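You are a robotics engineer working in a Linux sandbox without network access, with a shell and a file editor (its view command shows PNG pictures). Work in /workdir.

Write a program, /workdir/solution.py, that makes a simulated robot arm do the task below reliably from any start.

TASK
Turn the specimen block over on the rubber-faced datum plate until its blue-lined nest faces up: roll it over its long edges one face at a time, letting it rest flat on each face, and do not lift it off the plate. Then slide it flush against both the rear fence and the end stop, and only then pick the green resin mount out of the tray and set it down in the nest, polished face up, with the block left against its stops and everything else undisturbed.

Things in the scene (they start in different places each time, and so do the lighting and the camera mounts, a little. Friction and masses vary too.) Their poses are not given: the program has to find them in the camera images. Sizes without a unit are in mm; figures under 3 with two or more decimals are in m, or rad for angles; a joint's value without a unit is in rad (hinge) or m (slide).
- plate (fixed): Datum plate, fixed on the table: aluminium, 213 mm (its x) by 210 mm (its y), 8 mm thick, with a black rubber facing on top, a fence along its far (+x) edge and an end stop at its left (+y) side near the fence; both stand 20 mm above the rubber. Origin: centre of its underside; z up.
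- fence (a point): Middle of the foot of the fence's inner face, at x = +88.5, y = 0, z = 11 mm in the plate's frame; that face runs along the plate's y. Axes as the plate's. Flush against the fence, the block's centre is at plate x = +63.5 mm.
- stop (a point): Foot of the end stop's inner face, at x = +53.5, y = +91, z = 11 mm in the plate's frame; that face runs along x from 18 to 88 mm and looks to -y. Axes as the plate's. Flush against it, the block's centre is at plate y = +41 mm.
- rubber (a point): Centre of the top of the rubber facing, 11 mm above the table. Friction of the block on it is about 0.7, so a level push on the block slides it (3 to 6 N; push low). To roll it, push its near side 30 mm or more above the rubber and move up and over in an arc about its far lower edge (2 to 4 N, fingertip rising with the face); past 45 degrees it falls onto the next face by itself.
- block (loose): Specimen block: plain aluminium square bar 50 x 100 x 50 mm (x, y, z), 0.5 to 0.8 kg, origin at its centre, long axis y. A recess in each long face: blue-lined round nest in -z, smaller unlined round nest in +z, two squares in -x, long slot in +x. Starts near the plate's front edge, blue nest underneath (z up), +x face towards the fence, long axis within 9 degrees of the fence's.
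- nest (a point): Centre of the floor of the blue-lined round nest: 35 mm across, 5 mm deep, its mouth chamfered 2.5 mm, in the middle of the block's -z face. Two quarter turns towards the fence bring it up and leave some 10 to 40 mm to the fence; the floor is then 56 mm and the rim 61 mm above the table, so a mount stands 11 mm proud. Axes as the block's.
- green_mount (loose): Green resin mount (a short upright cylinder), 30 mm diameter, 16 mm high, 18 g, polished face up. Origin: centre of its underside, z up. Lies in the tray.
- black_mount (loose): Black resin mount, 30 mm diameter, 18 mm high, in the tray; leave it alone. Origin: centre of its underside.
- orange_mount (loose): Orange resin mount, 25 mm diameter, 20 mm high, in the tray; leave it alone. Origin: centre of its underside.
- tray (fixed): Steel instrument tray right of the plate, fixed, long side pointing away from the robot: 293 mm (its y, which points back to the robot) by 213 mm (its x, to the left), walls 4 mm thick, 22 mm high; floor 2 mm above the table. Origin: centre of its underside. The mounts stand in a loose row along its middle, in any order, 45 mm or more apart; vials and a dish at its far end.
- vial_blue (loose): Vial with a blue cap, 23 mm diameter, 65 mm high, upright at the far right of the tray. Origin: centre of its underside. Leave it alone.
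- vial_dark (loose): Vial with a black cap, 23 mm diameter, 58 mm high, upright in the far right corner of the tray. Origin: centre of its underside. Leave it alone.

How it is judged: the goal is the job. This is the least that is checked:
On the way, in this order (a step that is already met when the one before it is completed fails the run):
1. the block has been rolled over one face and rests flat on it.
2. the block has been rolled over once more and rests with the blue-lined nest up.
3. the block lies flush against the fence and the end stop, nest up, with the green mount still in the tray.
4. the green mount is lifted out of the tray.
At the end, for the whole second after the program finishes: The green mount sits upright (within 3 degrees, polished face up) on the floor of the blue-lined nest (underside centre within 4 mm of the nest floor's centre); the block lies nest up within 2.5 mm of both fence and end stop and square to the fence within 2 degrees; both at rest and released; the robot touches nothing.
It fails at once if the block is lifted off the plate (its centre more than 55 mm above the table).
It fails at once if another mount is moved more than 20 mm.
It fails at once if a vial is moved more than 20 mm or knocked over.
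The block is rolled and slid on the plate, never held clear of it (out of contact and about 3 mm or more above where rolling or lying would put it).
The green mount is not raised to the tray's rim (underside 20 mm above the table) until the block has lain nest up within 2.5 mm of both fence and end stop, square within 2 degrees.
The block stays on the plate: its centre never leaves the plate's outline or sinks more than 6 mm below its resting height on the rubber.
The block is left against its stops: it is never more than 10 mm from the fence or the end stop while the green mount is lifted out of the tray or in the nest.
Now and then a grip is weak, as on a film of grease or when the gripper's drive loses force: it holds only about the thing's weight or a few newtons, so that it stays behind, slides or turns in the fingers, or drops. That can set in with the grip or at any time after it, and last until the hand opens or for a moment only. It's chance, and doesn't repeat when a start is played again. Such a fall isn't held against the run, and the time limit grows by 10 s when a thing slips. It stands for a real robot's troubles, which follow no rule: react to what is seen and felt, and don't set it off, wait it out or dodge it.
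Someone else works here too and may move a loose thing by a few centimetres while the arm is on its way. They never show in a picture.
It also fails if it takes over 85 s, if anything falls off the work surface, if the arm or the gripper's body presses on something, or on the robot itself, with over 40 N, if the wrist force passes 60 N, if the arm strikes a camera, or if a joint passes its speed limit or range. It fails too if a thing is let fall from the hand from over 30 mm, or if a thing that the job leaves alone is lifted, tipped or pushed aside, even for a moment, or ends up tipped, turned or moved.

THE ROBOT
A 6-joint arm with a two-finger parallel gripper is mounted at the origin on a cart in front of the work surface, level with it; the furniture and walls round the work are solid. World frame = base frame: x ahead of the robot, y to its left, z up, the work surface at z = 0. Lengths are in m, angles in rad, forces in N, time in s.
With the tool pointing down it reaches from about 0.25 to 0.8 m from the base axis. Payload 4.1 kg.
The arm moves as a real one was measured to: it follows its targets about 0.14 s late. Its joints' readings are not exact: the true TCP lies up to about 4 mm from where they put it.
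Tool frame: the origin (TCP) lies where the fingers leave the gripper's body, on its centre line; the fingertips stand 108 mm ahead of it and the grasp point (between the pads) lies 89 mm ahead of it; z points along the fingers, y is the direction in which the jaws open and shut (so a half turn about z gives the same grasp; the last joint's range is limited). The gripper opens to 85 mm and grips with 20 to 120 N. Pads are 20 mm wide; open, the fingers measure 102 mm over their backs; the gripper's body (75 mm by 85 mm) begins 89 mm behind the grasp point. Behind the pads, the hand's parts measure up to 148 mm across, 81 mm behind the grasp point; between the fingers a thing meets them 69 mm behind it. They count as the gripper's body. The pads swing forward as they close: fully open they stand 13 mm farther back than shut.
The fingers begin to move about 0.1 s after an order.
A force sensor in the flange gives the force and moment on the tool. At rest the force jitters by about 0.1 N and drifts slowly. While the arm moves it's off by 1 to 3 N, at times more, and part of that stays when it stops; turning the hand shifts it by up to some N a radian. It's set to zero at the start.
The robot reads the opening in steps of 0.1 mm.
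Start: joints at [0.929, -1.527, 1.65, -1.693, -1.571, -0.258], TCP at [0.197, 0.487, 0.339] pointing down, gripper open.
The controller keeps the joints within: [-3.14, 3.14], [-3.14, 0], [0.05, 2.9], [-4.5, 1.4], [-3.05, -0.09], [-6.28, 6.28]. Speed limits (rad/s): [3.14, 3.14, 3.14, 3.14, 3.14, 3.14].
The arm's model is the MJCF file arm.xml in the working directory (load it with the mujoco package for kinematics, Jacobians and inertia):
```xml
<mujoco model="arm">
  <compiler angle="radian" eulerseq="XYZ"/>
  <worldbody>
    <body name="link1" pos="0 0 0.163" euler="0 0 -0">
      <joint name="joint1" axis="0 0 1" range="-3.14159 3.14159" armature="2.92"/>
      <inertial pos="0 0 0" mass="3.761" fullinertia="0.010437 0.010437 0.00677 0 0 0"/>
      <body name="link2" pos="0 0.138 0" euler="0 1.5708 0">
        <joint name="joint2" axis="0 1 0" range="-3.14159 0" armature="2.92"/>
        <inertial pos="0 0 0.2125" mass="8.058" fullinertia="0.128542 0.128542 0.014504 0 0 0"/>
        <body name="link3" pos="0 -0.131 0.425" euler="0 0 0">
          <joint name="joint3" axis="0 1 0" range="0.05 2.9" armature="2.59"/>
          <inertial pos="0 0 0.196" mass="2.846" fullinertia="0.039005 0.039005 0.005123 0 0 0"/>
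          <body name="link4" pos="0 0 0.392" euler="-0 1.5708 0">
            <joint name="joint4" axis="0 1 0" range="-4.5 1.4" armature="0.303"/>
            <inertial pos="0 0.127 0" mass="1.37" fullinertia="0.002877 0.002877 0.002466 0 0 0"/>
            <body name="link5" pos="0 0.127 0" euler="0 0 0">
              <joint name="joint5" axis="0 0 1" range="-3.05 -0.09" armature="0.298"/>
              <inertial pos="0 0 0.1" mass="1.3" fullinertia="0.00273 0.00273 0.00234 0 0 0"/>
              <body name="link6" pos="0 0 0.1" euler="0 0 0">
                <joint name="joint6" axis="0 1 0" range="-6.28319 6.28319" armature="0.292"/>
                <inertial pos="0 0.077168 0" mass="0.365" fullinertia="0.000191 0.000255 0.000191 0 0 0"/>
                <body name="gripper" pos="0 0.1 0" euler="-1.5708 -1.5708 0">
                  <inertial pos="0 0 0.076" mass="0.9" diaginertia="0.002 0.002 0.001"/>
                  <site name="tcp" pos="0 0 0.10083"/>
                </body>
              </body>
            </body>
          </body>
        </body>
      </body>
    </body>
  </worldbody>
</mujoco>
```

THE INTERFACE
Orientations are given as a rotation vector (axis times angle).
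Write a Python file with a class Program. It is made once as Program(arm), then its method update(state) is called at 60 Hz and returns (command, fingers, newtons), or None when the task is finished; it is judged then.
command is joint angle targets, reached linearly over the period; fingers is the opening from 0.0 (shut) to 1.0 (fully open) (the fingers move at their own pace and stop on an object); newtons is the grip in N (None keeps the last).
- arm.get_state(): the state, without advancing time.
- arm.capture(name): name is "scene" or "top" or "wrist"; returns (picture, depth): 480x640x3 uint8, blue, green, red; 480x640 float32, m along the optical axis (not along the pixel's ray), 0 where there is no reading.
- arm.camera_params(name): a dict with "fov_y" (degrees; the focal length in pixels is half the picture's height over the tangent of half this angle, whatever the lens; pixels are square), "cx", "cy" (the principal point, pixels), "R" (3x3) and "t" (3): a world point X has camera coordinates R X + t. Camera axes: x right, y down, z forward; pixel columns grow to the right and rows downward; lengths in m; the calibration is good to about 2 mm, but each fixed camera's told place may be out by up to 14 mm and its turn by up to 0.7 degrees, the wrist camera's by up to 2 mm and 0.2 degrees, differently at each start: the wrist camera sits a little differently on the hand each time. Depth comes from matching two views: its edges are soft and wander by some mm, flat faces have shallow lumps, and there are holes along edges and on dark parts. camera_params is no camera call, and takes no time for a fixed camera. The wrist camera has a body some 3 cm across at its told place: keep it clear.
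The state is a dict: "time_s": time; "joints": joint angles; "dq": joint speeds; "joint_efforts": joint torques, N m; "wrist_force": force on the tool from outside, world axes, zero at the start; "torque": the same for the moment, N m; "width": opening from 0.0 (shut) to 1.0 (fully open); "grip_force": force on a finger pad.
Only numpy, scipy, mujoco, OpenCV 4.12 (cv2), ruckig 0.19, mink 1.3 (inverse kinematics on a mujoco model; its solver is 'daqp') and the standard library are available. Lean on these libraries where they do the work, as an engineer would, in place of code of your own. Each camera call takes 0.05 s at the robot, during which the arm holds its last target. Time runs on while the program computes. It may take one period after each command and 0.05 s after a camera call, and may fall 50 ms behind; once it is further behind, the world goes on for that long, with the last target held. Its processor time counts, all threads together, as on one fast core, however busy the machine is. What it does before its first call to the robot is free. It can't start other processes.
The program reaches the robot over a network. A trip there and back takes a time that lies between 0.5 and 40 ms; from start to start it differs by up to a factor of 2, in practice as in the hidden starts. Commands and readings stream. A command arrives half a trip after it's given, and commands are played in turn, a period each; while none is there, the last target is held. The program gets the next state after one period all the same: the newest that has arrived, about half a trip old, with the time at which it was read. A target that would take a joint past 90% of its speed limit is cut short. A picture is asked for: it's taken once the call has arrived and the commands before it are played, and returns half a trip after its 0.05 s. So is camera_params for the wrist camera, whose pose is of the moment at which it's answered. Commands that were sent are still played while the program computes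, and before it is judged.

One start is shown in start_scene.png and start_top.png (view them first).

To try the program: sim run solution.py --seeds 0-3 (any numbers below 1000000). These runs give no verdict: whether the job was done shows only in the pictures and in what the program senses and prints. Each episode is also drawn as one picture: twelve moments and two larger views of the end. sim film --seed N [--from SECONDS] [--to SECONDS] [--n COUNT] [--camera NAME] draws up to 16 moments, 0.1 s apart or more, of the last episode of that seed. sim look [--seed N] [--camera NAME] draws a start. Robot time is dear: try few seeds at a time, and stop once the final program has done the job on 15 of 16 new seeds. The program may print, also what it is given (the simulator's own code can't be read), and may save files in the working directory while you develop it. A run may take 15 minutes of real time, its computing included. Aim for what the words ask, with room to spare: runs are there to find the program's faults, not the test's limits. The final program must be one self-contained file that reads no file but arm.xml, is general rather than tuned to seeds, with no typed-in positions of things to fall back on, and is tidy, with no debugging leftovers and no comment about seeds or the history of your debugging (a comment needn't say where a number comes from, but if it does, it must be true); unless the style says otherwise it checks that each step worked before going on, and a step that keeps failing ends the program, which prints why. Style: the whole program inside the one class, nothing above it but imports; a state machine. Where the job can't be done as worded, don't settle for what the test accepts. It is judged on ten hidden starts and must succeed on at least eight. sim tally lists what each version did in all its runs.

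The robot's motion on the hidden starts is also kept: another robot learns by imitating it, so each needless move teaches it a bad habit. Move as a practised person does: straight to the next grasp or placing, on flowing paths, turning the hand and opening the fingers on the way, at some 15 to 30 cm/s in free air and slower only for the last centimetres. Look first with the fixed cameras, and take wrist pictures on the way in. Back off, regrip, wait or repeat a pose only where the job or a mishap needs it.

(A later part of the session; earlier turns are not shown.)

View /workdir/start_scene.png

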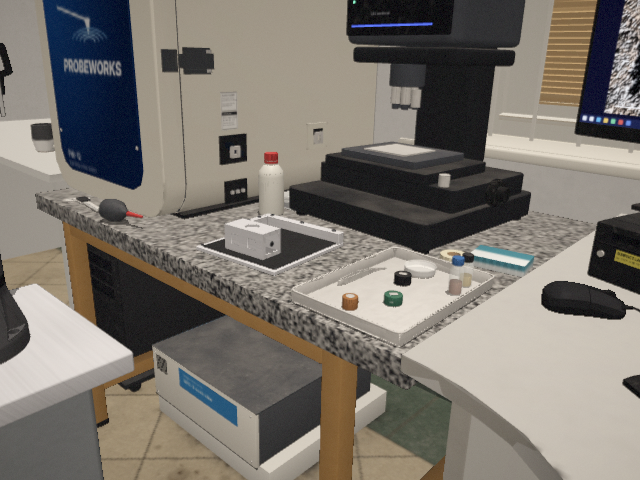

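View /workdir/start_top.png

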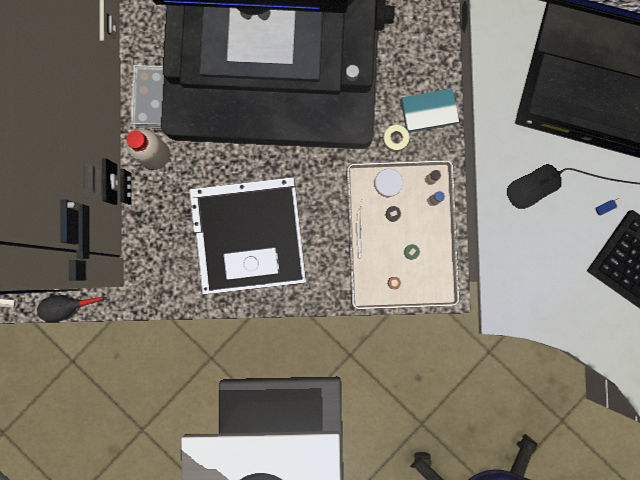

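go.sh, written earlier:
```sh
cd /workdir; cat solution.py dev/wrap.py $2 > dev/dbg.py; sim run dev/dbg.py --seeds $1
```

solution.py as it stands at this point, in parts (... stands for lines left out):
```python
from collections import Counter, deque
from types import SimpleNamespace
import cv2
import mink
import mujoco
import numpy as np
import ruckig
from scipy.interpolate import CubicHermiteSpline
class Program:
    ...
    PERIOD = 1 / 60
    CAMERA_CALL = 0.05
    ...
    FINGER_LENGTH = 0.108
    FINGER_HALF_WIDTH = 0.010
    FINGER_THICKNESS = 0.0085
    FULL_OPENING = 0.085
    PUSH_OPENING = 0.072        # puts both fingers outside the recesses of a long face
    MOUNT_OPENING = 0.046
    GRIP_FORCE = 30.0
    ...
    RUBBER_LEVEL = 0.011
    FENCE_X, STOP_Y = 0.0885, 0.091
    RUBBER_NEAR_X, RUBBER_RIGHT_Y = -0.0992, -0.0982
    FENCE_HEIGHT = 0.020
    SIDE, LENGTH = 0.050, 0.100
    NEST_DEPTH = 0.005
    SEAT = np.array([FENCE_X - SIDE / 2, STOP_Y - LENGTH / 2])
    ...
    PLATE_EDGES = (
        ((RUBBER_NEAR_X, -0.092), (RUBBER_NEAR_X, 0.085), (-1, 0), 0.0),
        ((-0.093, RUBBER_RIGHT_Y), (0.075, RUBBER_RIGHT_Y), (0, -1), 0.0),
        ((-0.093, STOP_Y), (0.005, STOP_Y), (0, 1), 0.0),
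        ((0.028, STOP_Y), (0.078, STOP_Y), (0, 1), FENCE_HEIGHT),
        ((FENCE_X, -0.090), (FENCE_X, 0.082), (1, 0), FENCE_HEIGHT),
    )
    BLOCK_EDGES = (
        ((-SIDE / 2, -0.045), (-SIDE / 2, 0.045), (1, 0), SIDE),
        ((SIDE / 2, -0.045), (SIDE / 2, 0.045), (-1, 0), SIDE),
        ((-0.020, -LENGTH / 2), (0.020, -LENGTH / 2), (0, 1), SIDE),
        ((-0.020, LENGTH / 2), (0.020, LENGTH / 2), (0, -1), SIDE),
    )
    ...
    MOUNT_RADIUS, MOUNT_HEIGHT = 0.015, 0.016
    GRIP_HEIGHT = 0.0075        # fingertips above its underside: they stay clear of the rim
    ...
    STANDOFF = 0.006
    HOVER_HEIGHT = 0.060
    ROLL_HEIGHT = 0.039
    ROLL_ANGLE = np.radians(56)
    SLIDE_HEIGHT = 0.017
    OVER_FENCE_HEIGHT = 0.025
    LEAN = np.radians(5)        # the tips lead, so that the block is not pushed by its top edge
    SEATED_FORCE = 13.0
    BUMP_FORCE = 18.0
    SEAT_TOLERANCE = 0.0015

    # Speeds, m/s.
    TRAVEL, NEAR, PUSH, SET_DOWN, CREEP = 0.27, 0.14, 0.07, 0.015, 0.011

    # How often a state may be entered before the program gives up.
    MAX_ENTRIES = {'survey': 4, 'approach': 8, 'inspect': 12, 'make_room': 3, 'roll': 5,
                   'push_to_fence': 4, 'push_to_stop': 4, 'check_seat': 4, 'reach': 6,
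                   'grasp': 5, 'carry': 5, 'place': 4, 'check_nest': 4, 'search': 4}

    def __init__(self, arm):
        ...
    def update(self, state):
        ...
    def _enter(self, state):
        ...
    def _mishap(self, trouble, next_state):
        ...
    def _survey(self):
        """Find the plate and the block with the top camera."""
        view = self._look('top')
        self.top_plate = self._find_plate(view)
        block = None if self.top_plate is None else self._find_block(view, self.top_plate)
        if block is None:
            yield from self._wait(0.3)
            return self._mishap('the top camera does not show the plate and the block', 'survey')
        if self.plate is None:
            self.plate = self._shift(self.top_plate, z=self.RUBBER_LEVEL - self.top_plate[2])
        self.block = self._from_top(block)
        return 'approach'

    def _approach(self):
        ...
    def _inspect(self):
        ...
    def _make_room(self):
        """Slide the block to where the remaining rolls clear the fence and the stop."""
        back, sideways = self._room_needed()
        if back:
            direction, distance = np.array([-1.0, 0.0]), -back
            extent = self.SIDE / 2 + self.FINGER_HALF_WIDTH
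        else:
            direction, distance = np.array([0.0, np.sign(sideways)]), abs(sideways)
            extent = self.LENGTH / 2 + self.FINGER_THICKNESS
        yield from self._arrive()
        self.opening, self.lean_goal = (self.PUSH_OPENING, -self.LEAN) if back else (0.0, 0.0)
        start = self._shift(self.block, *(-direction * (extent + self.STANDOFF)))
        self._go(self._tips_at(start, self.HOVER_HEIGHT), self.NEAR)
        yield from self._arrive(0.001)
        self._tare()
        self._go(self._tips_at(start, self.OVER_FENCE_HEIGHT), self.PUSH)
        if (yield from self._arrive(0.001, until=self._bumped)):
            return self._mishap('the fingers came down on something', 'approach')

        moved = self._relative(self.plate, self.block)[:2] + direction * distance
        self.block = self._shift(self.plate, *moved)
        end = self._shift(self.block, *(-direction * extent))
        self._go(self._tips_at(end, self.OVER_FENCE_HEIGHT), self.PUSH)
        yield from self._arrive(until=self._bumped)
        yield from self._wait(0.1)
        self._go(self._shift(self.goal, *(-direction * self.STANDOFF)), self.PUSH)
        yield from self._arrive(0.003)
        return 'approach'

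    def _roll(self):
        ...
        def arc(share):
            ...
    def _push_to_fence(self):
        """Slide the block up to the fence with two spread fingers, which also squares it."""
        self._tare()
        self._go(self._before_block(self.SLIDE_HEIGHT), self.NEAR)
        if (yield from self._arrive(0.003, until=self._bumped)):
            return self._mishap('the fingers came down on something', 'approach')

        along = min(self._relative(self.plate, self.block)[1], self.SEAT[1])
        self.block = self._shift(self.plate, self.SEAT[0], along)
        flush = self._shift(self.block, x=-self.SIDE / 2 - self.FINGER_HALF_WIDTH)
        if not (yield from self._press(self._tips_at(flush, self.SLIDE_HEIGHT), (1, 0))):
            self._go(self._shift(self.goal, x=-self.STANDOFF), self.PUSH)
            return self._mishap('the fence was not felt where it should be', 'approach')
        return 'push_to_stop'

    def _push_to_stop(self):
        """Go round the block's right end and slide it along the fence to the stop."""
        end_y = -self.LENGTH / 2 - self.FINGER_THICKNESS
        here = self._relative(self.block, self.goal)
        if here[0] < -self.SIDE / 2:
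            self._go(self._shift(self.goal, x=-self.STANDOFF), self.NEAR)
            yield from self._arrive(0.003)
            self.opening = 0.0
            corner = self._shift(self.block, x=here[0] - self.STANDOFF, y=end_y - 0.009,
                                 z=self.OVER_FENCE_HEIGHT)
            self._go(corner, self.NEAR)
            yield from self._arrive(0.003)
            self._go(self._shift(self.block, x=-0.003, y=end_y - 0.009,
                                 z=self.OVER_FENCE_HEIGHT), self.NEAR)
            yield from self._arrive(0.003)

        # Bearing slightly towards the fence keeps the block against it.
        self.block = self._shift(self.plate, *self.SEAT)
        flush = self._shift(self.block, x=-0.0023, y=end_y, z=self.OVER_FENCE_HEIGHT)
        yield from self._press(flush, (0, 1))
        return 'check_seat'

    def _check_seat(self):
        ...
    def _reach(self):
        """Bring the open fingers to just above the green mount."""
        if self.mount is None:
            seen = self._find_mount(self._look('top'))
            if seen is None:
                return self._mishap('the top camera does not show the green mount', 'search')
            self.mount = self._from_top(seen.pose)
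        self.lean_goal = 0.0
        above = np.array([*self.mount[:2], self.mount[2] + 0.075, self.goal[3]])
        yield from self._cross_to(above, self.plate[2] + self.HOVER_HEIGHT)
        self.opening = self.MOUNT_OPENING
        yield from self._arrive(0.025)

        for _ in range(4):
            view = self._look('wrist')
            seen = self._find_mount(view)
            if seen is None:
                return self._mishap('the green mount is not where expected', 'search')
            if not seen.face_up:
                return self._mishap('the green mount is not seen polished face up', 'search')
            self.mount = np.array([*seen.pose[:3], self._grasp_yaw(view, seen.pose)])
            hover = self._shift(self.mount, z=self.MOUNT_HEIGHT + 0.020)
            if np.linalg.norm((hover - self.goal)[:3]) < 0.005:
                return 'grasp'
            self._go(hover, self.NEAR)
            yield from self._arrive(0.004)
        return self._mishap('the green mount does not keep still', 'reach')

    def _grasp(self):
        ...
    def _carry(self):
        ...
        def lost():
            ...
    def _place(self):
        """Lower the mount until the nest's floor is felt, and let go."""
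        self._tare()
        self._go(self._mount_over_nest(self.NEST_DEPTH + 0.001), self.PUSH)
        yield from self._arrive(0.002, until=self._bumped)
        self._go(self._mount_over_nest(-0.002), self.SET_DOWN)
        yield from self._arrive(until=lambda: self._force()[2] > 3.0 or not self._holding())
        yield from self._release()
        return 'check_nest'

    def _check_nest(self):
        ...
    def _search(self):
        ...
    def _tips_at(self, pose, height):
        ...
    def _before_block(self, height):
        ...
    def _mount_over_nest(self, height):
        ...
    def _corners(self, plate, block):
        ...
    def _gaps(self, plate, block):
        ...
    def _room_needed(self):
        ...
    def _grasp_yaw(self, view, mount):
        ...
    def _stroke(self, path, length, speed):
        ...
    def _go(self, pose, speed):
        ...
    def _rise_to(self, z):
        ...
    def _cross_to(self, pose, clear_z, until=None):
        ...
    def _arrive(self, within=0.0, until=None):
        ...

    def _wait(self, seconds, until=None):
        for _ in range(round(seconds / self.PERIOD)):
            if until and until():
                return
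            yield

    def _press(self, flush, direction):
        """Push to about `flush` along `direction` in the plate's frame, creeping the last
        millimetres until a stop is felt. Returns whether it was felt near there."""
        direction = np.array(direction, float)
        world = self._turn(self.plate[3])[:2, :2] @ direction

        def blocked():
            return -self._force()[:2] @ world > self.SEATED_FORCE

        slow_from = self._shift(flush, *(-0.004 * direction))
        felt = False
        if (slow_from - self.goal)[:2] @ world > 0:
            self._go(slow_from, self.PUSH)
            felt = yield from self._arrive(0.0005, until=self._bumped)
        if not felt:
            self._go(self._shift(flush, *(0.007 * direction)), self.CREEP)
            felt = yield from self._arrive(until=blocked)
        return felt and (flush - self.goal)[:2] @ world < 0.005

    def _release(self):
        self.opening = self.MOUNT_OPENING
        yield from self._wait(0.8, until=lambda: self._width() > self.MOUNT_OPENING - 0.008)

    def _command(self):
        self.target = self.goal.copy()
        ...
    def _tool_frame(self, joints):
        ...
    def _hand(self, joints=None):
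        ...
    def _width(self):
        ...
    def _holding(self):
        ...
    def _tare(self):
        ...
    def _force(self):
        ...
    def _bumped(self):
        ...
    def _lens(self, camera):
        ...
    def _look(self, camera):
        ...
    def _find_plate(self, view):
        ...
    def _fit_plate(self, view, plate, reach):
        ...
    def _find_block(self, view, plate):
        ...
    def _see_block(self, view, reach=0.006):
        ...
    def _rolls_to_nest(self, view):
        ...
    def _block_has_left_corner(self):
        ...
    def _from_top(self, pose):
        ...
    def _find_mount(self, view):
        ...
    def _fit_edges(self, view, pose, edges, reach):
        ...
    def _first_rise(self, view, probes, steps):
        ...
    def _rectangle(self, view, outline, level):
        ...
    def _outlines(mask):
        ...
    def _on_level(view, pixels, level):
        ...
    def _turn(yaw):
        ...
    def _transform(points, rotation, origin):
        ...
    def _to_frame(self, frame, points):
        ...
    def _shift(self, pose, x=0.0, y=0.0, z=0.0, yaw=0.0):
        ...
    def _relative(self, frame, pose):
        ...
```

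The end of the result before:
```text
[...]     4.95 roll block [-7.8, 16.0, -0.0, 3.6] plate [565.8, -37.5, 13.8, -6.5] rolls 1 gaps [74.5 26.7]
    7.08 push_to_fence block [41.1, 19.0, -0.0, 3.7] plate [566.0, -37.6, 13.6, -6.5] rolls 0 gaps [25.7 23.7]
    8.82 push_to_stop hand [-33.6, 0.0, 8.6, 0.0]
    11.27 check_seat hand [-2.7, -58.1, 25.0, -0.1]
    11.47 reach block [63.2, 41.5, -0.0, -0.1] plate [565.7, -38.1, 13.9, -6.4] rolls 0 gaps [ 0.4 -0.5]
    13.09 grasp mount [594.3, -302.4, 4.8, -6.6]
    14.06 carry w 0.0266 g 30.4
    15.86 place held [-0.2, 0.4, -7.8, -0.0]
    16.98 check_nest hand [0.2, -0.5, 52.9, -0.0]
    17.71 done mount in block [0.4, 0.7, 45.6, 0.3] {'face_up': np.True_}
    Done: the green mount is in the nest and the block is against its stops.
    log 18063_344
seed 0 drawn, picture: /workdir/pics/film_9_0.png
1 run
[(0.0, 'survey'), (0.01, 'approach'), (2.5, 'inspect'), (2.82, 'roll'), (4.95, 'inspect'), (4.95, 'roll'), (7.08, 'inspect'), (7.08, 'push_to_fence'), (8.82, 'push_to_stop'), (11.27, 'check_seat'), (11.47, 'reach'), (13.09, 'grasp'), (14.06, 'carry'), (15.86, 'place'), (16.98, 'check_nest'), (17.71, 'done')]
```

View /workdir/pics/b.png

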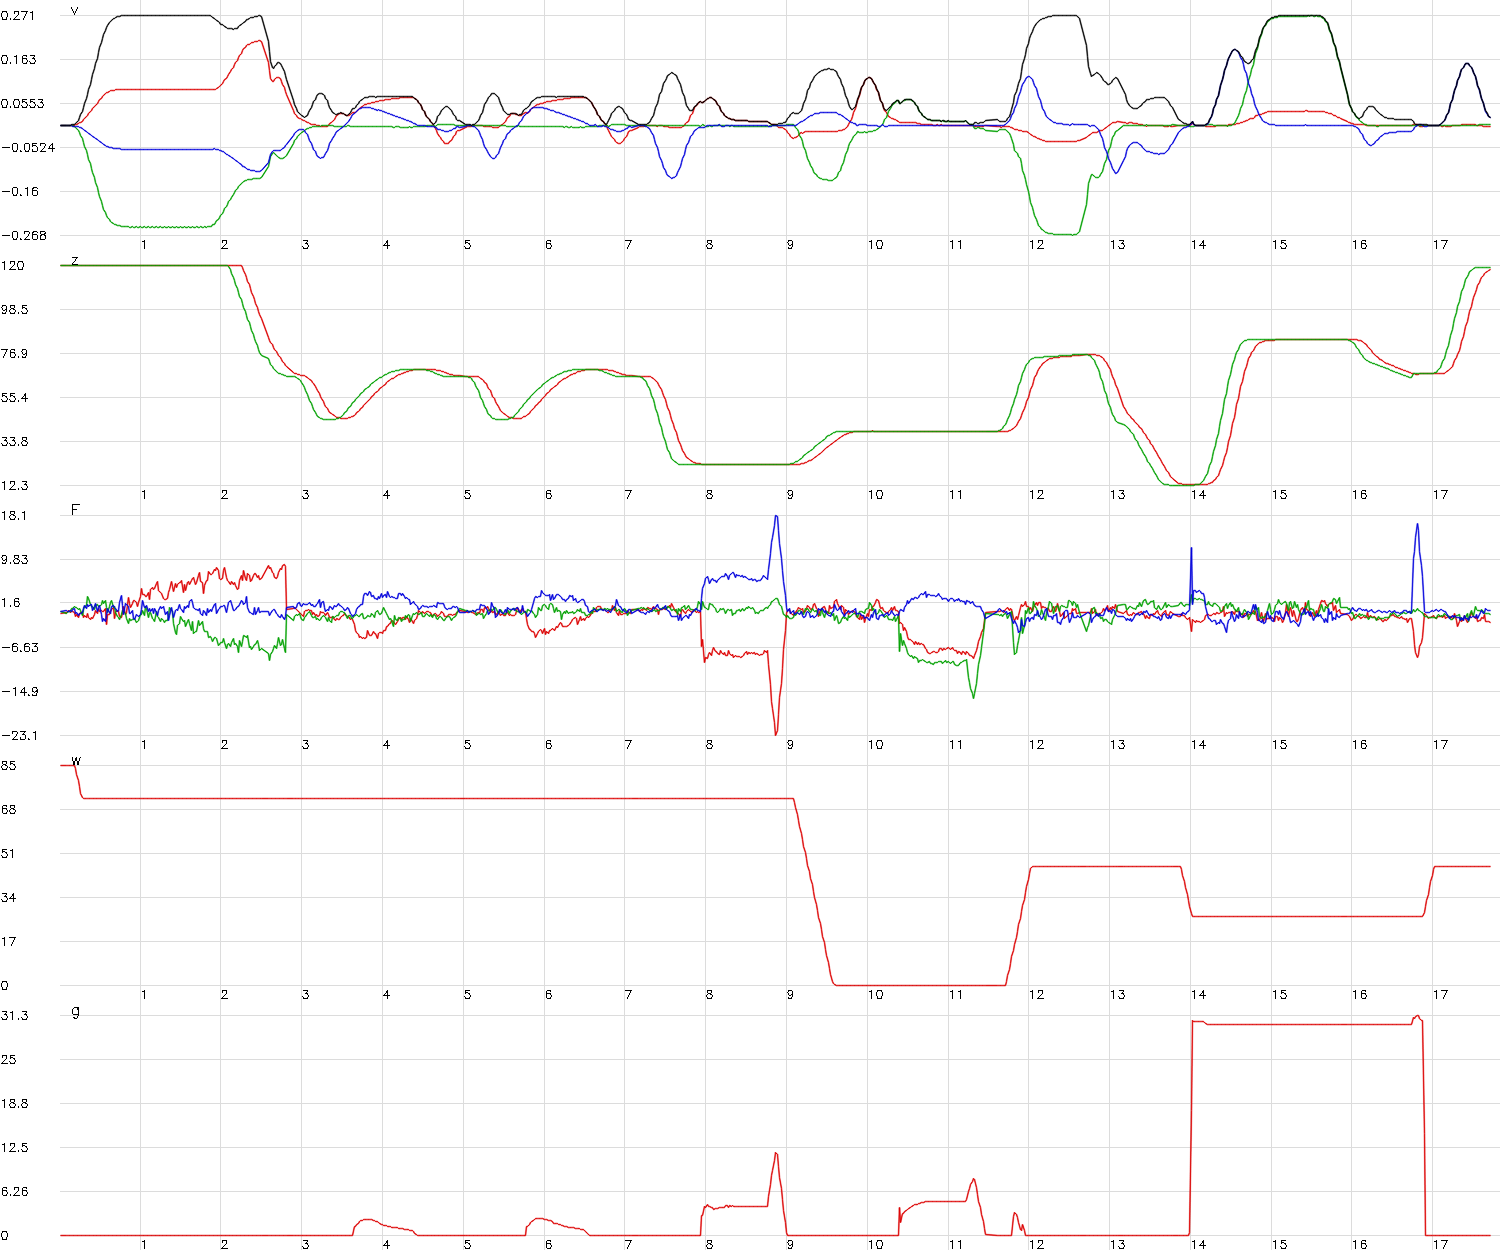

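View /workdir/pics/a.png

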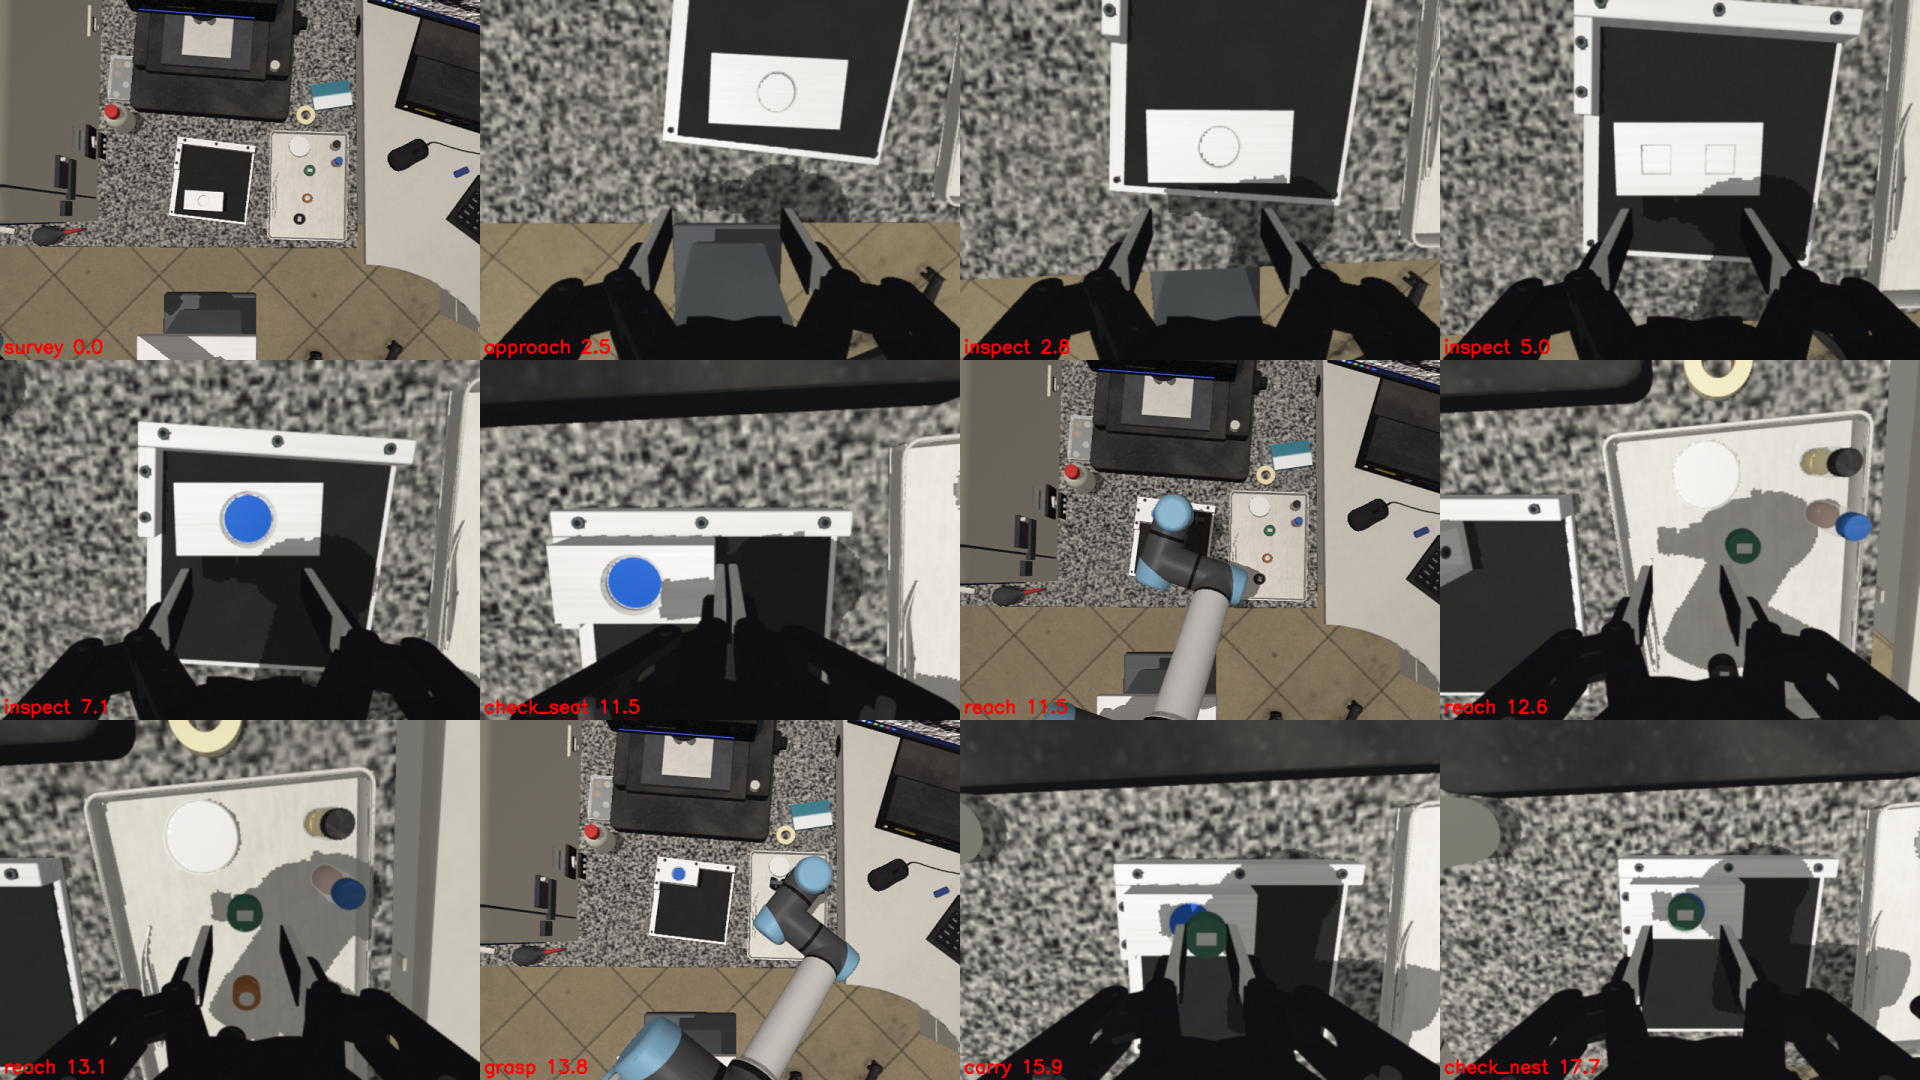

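```bash
cd /workdir; python - <<'E'
s=open('solution.py').read()
def rep(a,b):
    global s
    assert s.count(a)==1,(a,s.count(a)); s=s.replace(a,b)
def sect(a,b,new):
    global s
    i=s.index(a);j=s.index(b,i);s=s[:i]+new+s[j:]
sect("    def _press(","    def _release",'''    def _slide(self, pose, speed, direction, limit, within=0.0):
        """Push the block to `pose` along the world `direction`. Returns True if stopped by a
        force over `limit`. The hand gives way across the push, or friction would wedge it."""
        def blocked():
            force = self._force()
            across = force - (force @ direction) * direction
            excess = across - np.clip(across, -1.5, 1.5)
            self.goal = self.goal + (*excess * self.GIVE * self.PERIOD, 0.0)
            return -force @ direction > limit

        self._go(pose, speed)
        return (yield from self._arrive(within, until=blocked))

    def _press(self, flush, axis):
        """Push to about `flush` along an axis of the plate, creeping the last millimetres
        until a stop is felt. Returns whether it was felt near there."""
        direction = self._turn(self.plate[3])[:, axis]
        ahead = np.append(direction, 0.0)
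        felt = False
        if (flush - self.goal) @ ahead > 0.005:
            felt = yield from self._slide(flush - 0.0035 * ahead, self.PUSH, direction,
                                          self.BUMP_FORCE, within=0.0005)
        if not felt:
            beyond = self.goal + ((flush - self.goal) @ ahead + 0.007) * ahead
            felt = yield from self._slide(beyond, self.CREEP, direction, self.SEATED_FORCE)
        return felt and (flush - self.goal) @ ahead < 0.005

''')
rep("self.SLIDE_HEIGHT), (1, 0)))","self.SLIDE_HEIGHT), axis=0))")
rep("self._press(flush, (0, 1))","self._press(flush, axis=1)")
rep("x=-0.0023, y=end_y","x=-0.0027, y=end_y")
rep("""        self._go(self._tips_at(end, self.OVER_FENCE_HEIGHT), self.PUSH)
        yield from self._arrive(until=self._bumped)
""","""        yield from self._slide(self._tips_at(end, self.OVER_FENCE_HEIGHT), self.PUSH,
                               self._turn(self.plate[3])[:, :2] @ direction, self.BUMP_FORCE)
""")
rep("    BUMP_FORCE = 18.0\n","    BUMP_FORCE = 18.0\n    GIVE = 0.0003               # m/s per newton across a push\n")
rep("0.015, 0.011\n","0.008, 0.010\n")
rep("""        self.opening = self.MOUNT_OPENING
        yield from self._arrive(0.025)""","""        yield from self._wait(0.3)
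        self.opening = self.MOUNT_OPENING
        yield from self._arrive(0.025)""")
rep("""self._mount_over_nest(self.NEST_DEPTH + 0.001), self.PUSH)
        yield from self._arrive(0.002,""","""self._mount_over_nest(0.0025), self.PUSH)
        yield from self._arrive(0.001,""")
open('solution.py','w').write(s)
E
sh dev/go.sh 1-4
```

```text
seed 1: ran (20.56 s)
  peaks (forces smoothed over 0.04 s; joint_speed as a share of its limit): {'wrist_N': 20.54, 'joint_speed': 0.27}
  printed:
    4.5 s, inspect: the block is not seen resting flat
    6.3 s, inspect: the block was not where expected
    7.07 roll block [-65.9, -6.3, -0.0, -1.6] plate [562.1, 22.2, 13.6, 6.4] rolls 2 gaps [130.8  48. ]
    9.20 roll block [-17.2, -7.6, -0.0, -1.7] plate [562.2, 22.0, 13.8, 6.4] rolls 1 gaps [82.1 49.4]
    11.33 push_to_fence block [31.5, -9.0, -0.0, -1.7] plate [562.5, 22.0, 13.6, 6.4] rolls 0 gaps [33.5 50.8]
    13.16 push_to_stop hand [-34.4, -0.0, 9.0, -0.0]
    15.86 check_seat hand [-3.0, -59.7, 25.1, -0.1]
    16.1 s, check_seat: the block is 7.0 mm off the stop
    16.06 push_to_stop hand [-2.2, -58.8, 24.9, 0.0]
    16.91 check_seat hand [-2.7, -59.5, 25.2, -0.1]
    17.1 s, check_seat: the block is 6.9 mm off the stop
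    17.11 push_to_stop hand [-1.8, -58.8, 25.3, 0.3]
    17.95 check_seat hand [-2.7, -59.6, 25.3, -0.1]
    18.1 s, check_seat: the block is 6.9 mm off the stop
    18.15 push_to_stop hand [-1.9, -58.7, 25.1, 0.2]
    18.98 check_seat hand [-2.7, -59.6, 25.2, -0.1]
    19.2 s, check_seat: the block is 7.0 mm off the stop
    19.18 push_to_stop hand [-1.7, -58.7, 25.3, 0.3]
    Giving up at "push_to_stop": the block is 7.0 mm off the stop.
    log 18245_394
seed 2: ran (21.08 s, 0.05 s of it while the program computed)
  peaks (forces smoothed over 0.04 s; joint_speed as a share of its limit): {'wrist_N': 20.58, 'joint_speed': 0.26}
  printed:
    2.81 roll block [-60.6, 5.8, -0.0, -7.1] plate [554.5, -35.6, 12.1, -5.5] rolls 2 gaps [130.5  38.6]
    4.93 roll block [-12.0, -0.5, -0.0, -7.4] plate [554.4, -35.2, 12.1, -5.4] rolls 1 gaps [82.2 45.1]
    7.9 s, inspect: the block was not where expected
    8.63 push_to_fence block [34.2, -6.7, -0.0, -7.4] plate [556.6, -35.5, 11.6, -5.5] rolls 0 gaps [35.9 51.3]
    10.28 push_to_stop hand [-35.6, 0.0, 8.9, -0.0]
    13.14 check_seat hand [-2.9, -57.9, 25.1, -0.1]
    13.34 reach block [62.4, 42.2, -0.0, -0.2] plate [554.4, -35.8, 12.1, -5.8] rolls 0 gaps [ 1.3 -1. ]
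    15.03 grasp mount [511.7, -295.4, 1.9, -5.5]
    16.02 carry w 0.0269 g 30.3
    17.88 place held [-0.8, 0.5, -6.7, -0.1]
    18.90 check_nest hand [0.8, -0.5, 52.1, -0.0]
    19.67 done mount in block [0.7, 0.5, 45.7, -0.4] {'face_up': np.True_}
    Done: the green mount is in the nest and the block is against its stops.
    log 18264_396
seed 3: ran (20.31 s)
  peaks (forces smoothed over 0.04 s; joint_speed as a share of its limit): {'wrist_N': 21.86, 'joint_speed': 0.3}
  printed:
    2.97 roll block [-69.3, -6.1, -0.0, -5.7] plate [549.8, -39.7, 12.9, 1.3] rolls 2 gaps [137.8  49.8]
    5.10 roll block [-21.2, -11.3, -0.0, -5.8] plate [550.5, -39.8, 13.0, 1.4] rolls 1 gaps [89.8 55. ]
    7.23 push_to_fence block [27.7, -16.2, -0.0, -6.1] plate [550.3, -39.8, 12.9, 1.4] rolls 0 gaps [41.3 60.1]
    9.07 push_to_stop hand [-34.9, -0.0, 9.0, -0.0]
    11.98 check_seat hand [-2.8, -58.7, 25.2, -0.1]
    12.18 reach block [62.4, 41.5, -0.0, 0.2] plate [550.4, -40.3, 13.3, 1.0] rolls 0 gaps [ 1.3 -0.4]
    14.19 grasp mount [454.5, -297.3, 3.8, 1.4]
    15.17 carry w 0.0268 g 29.8
    17.10 place held [-0.5, 1.0, -7.9, -0.0]
    18.17 check_nest hand [0.5, -1.0, 53.0, -0.0]
    18.93 done mount in block [0.5, 0.0, 45.7, -0.0] {'face_up': np.True_}
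    Done: the green mount is in the nest and the block is against its stops.
    log 18242_399
seed 4: ran (19.8 s, 0.05 s of it while the program computed)
  peaks (forces smoothed over 0.04 s; joint_speed as a share of its limit): {'wrist_N': 22.58, 'joint_speed': 0.26}
  printed:
    2.84 roll block [-60.6, -8.2, -0.0, -5.4] plate [576.7, -16.8, 12.4, -5.4] rolls 2 gaps [128.9  51.8]
    4.97 roll block [-11.7, -12.6, -0.0, -5.4] plate [576.9, -17.1, 12.5, -5.3] rolls 1 gaps [80.1 56.2]
    7.11 push_to_fence block [36.6, -17.2, -0.0, -5.3] plate [577.5, -17.4, 12.3, -5.3] rolls 0 gaps [31.6 60.7]
    8.68 push_to_stop hand [-36.4, 0.0, 8.9, -0.0]
    11.64 check_seat hand [-2.8, -58.4, 25.1, -0.1]
    11.84 reach block [63.2, 41.3, -0.0, -0.2] plate [576.6, -17.4, 12.4, -5.2] rolls 0 gaps [ 0.5 -0.2]
    13.61 grasp mount [515.8, -297.1, 3.0, -5.4]
    14.59 carry w 0.0269 g 30.3
    16.54 place held [0.5, 0.7, -8.0, -0.0]
    17.61 check_nest hand [-0.6, -0.7, 53.0, 0.0]
    18.38 done mount in block [0.2, -0.0, 45.6, -0.0] {'face_up': np.True_}
    Done: the green mount is in the nest and the block is against its stops.
    log 18241_398
seed 1 drawn, picture: /workdir/pics/film_13_1.png
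seed 2 drawn, picture: /workdir/pics/film_13_2.png
seed 3 drawn, picture: /workdir/pics/film_13_3.png
seed 4 drawn, picture: /workdir/pics/film_13_4.png
4 run
```

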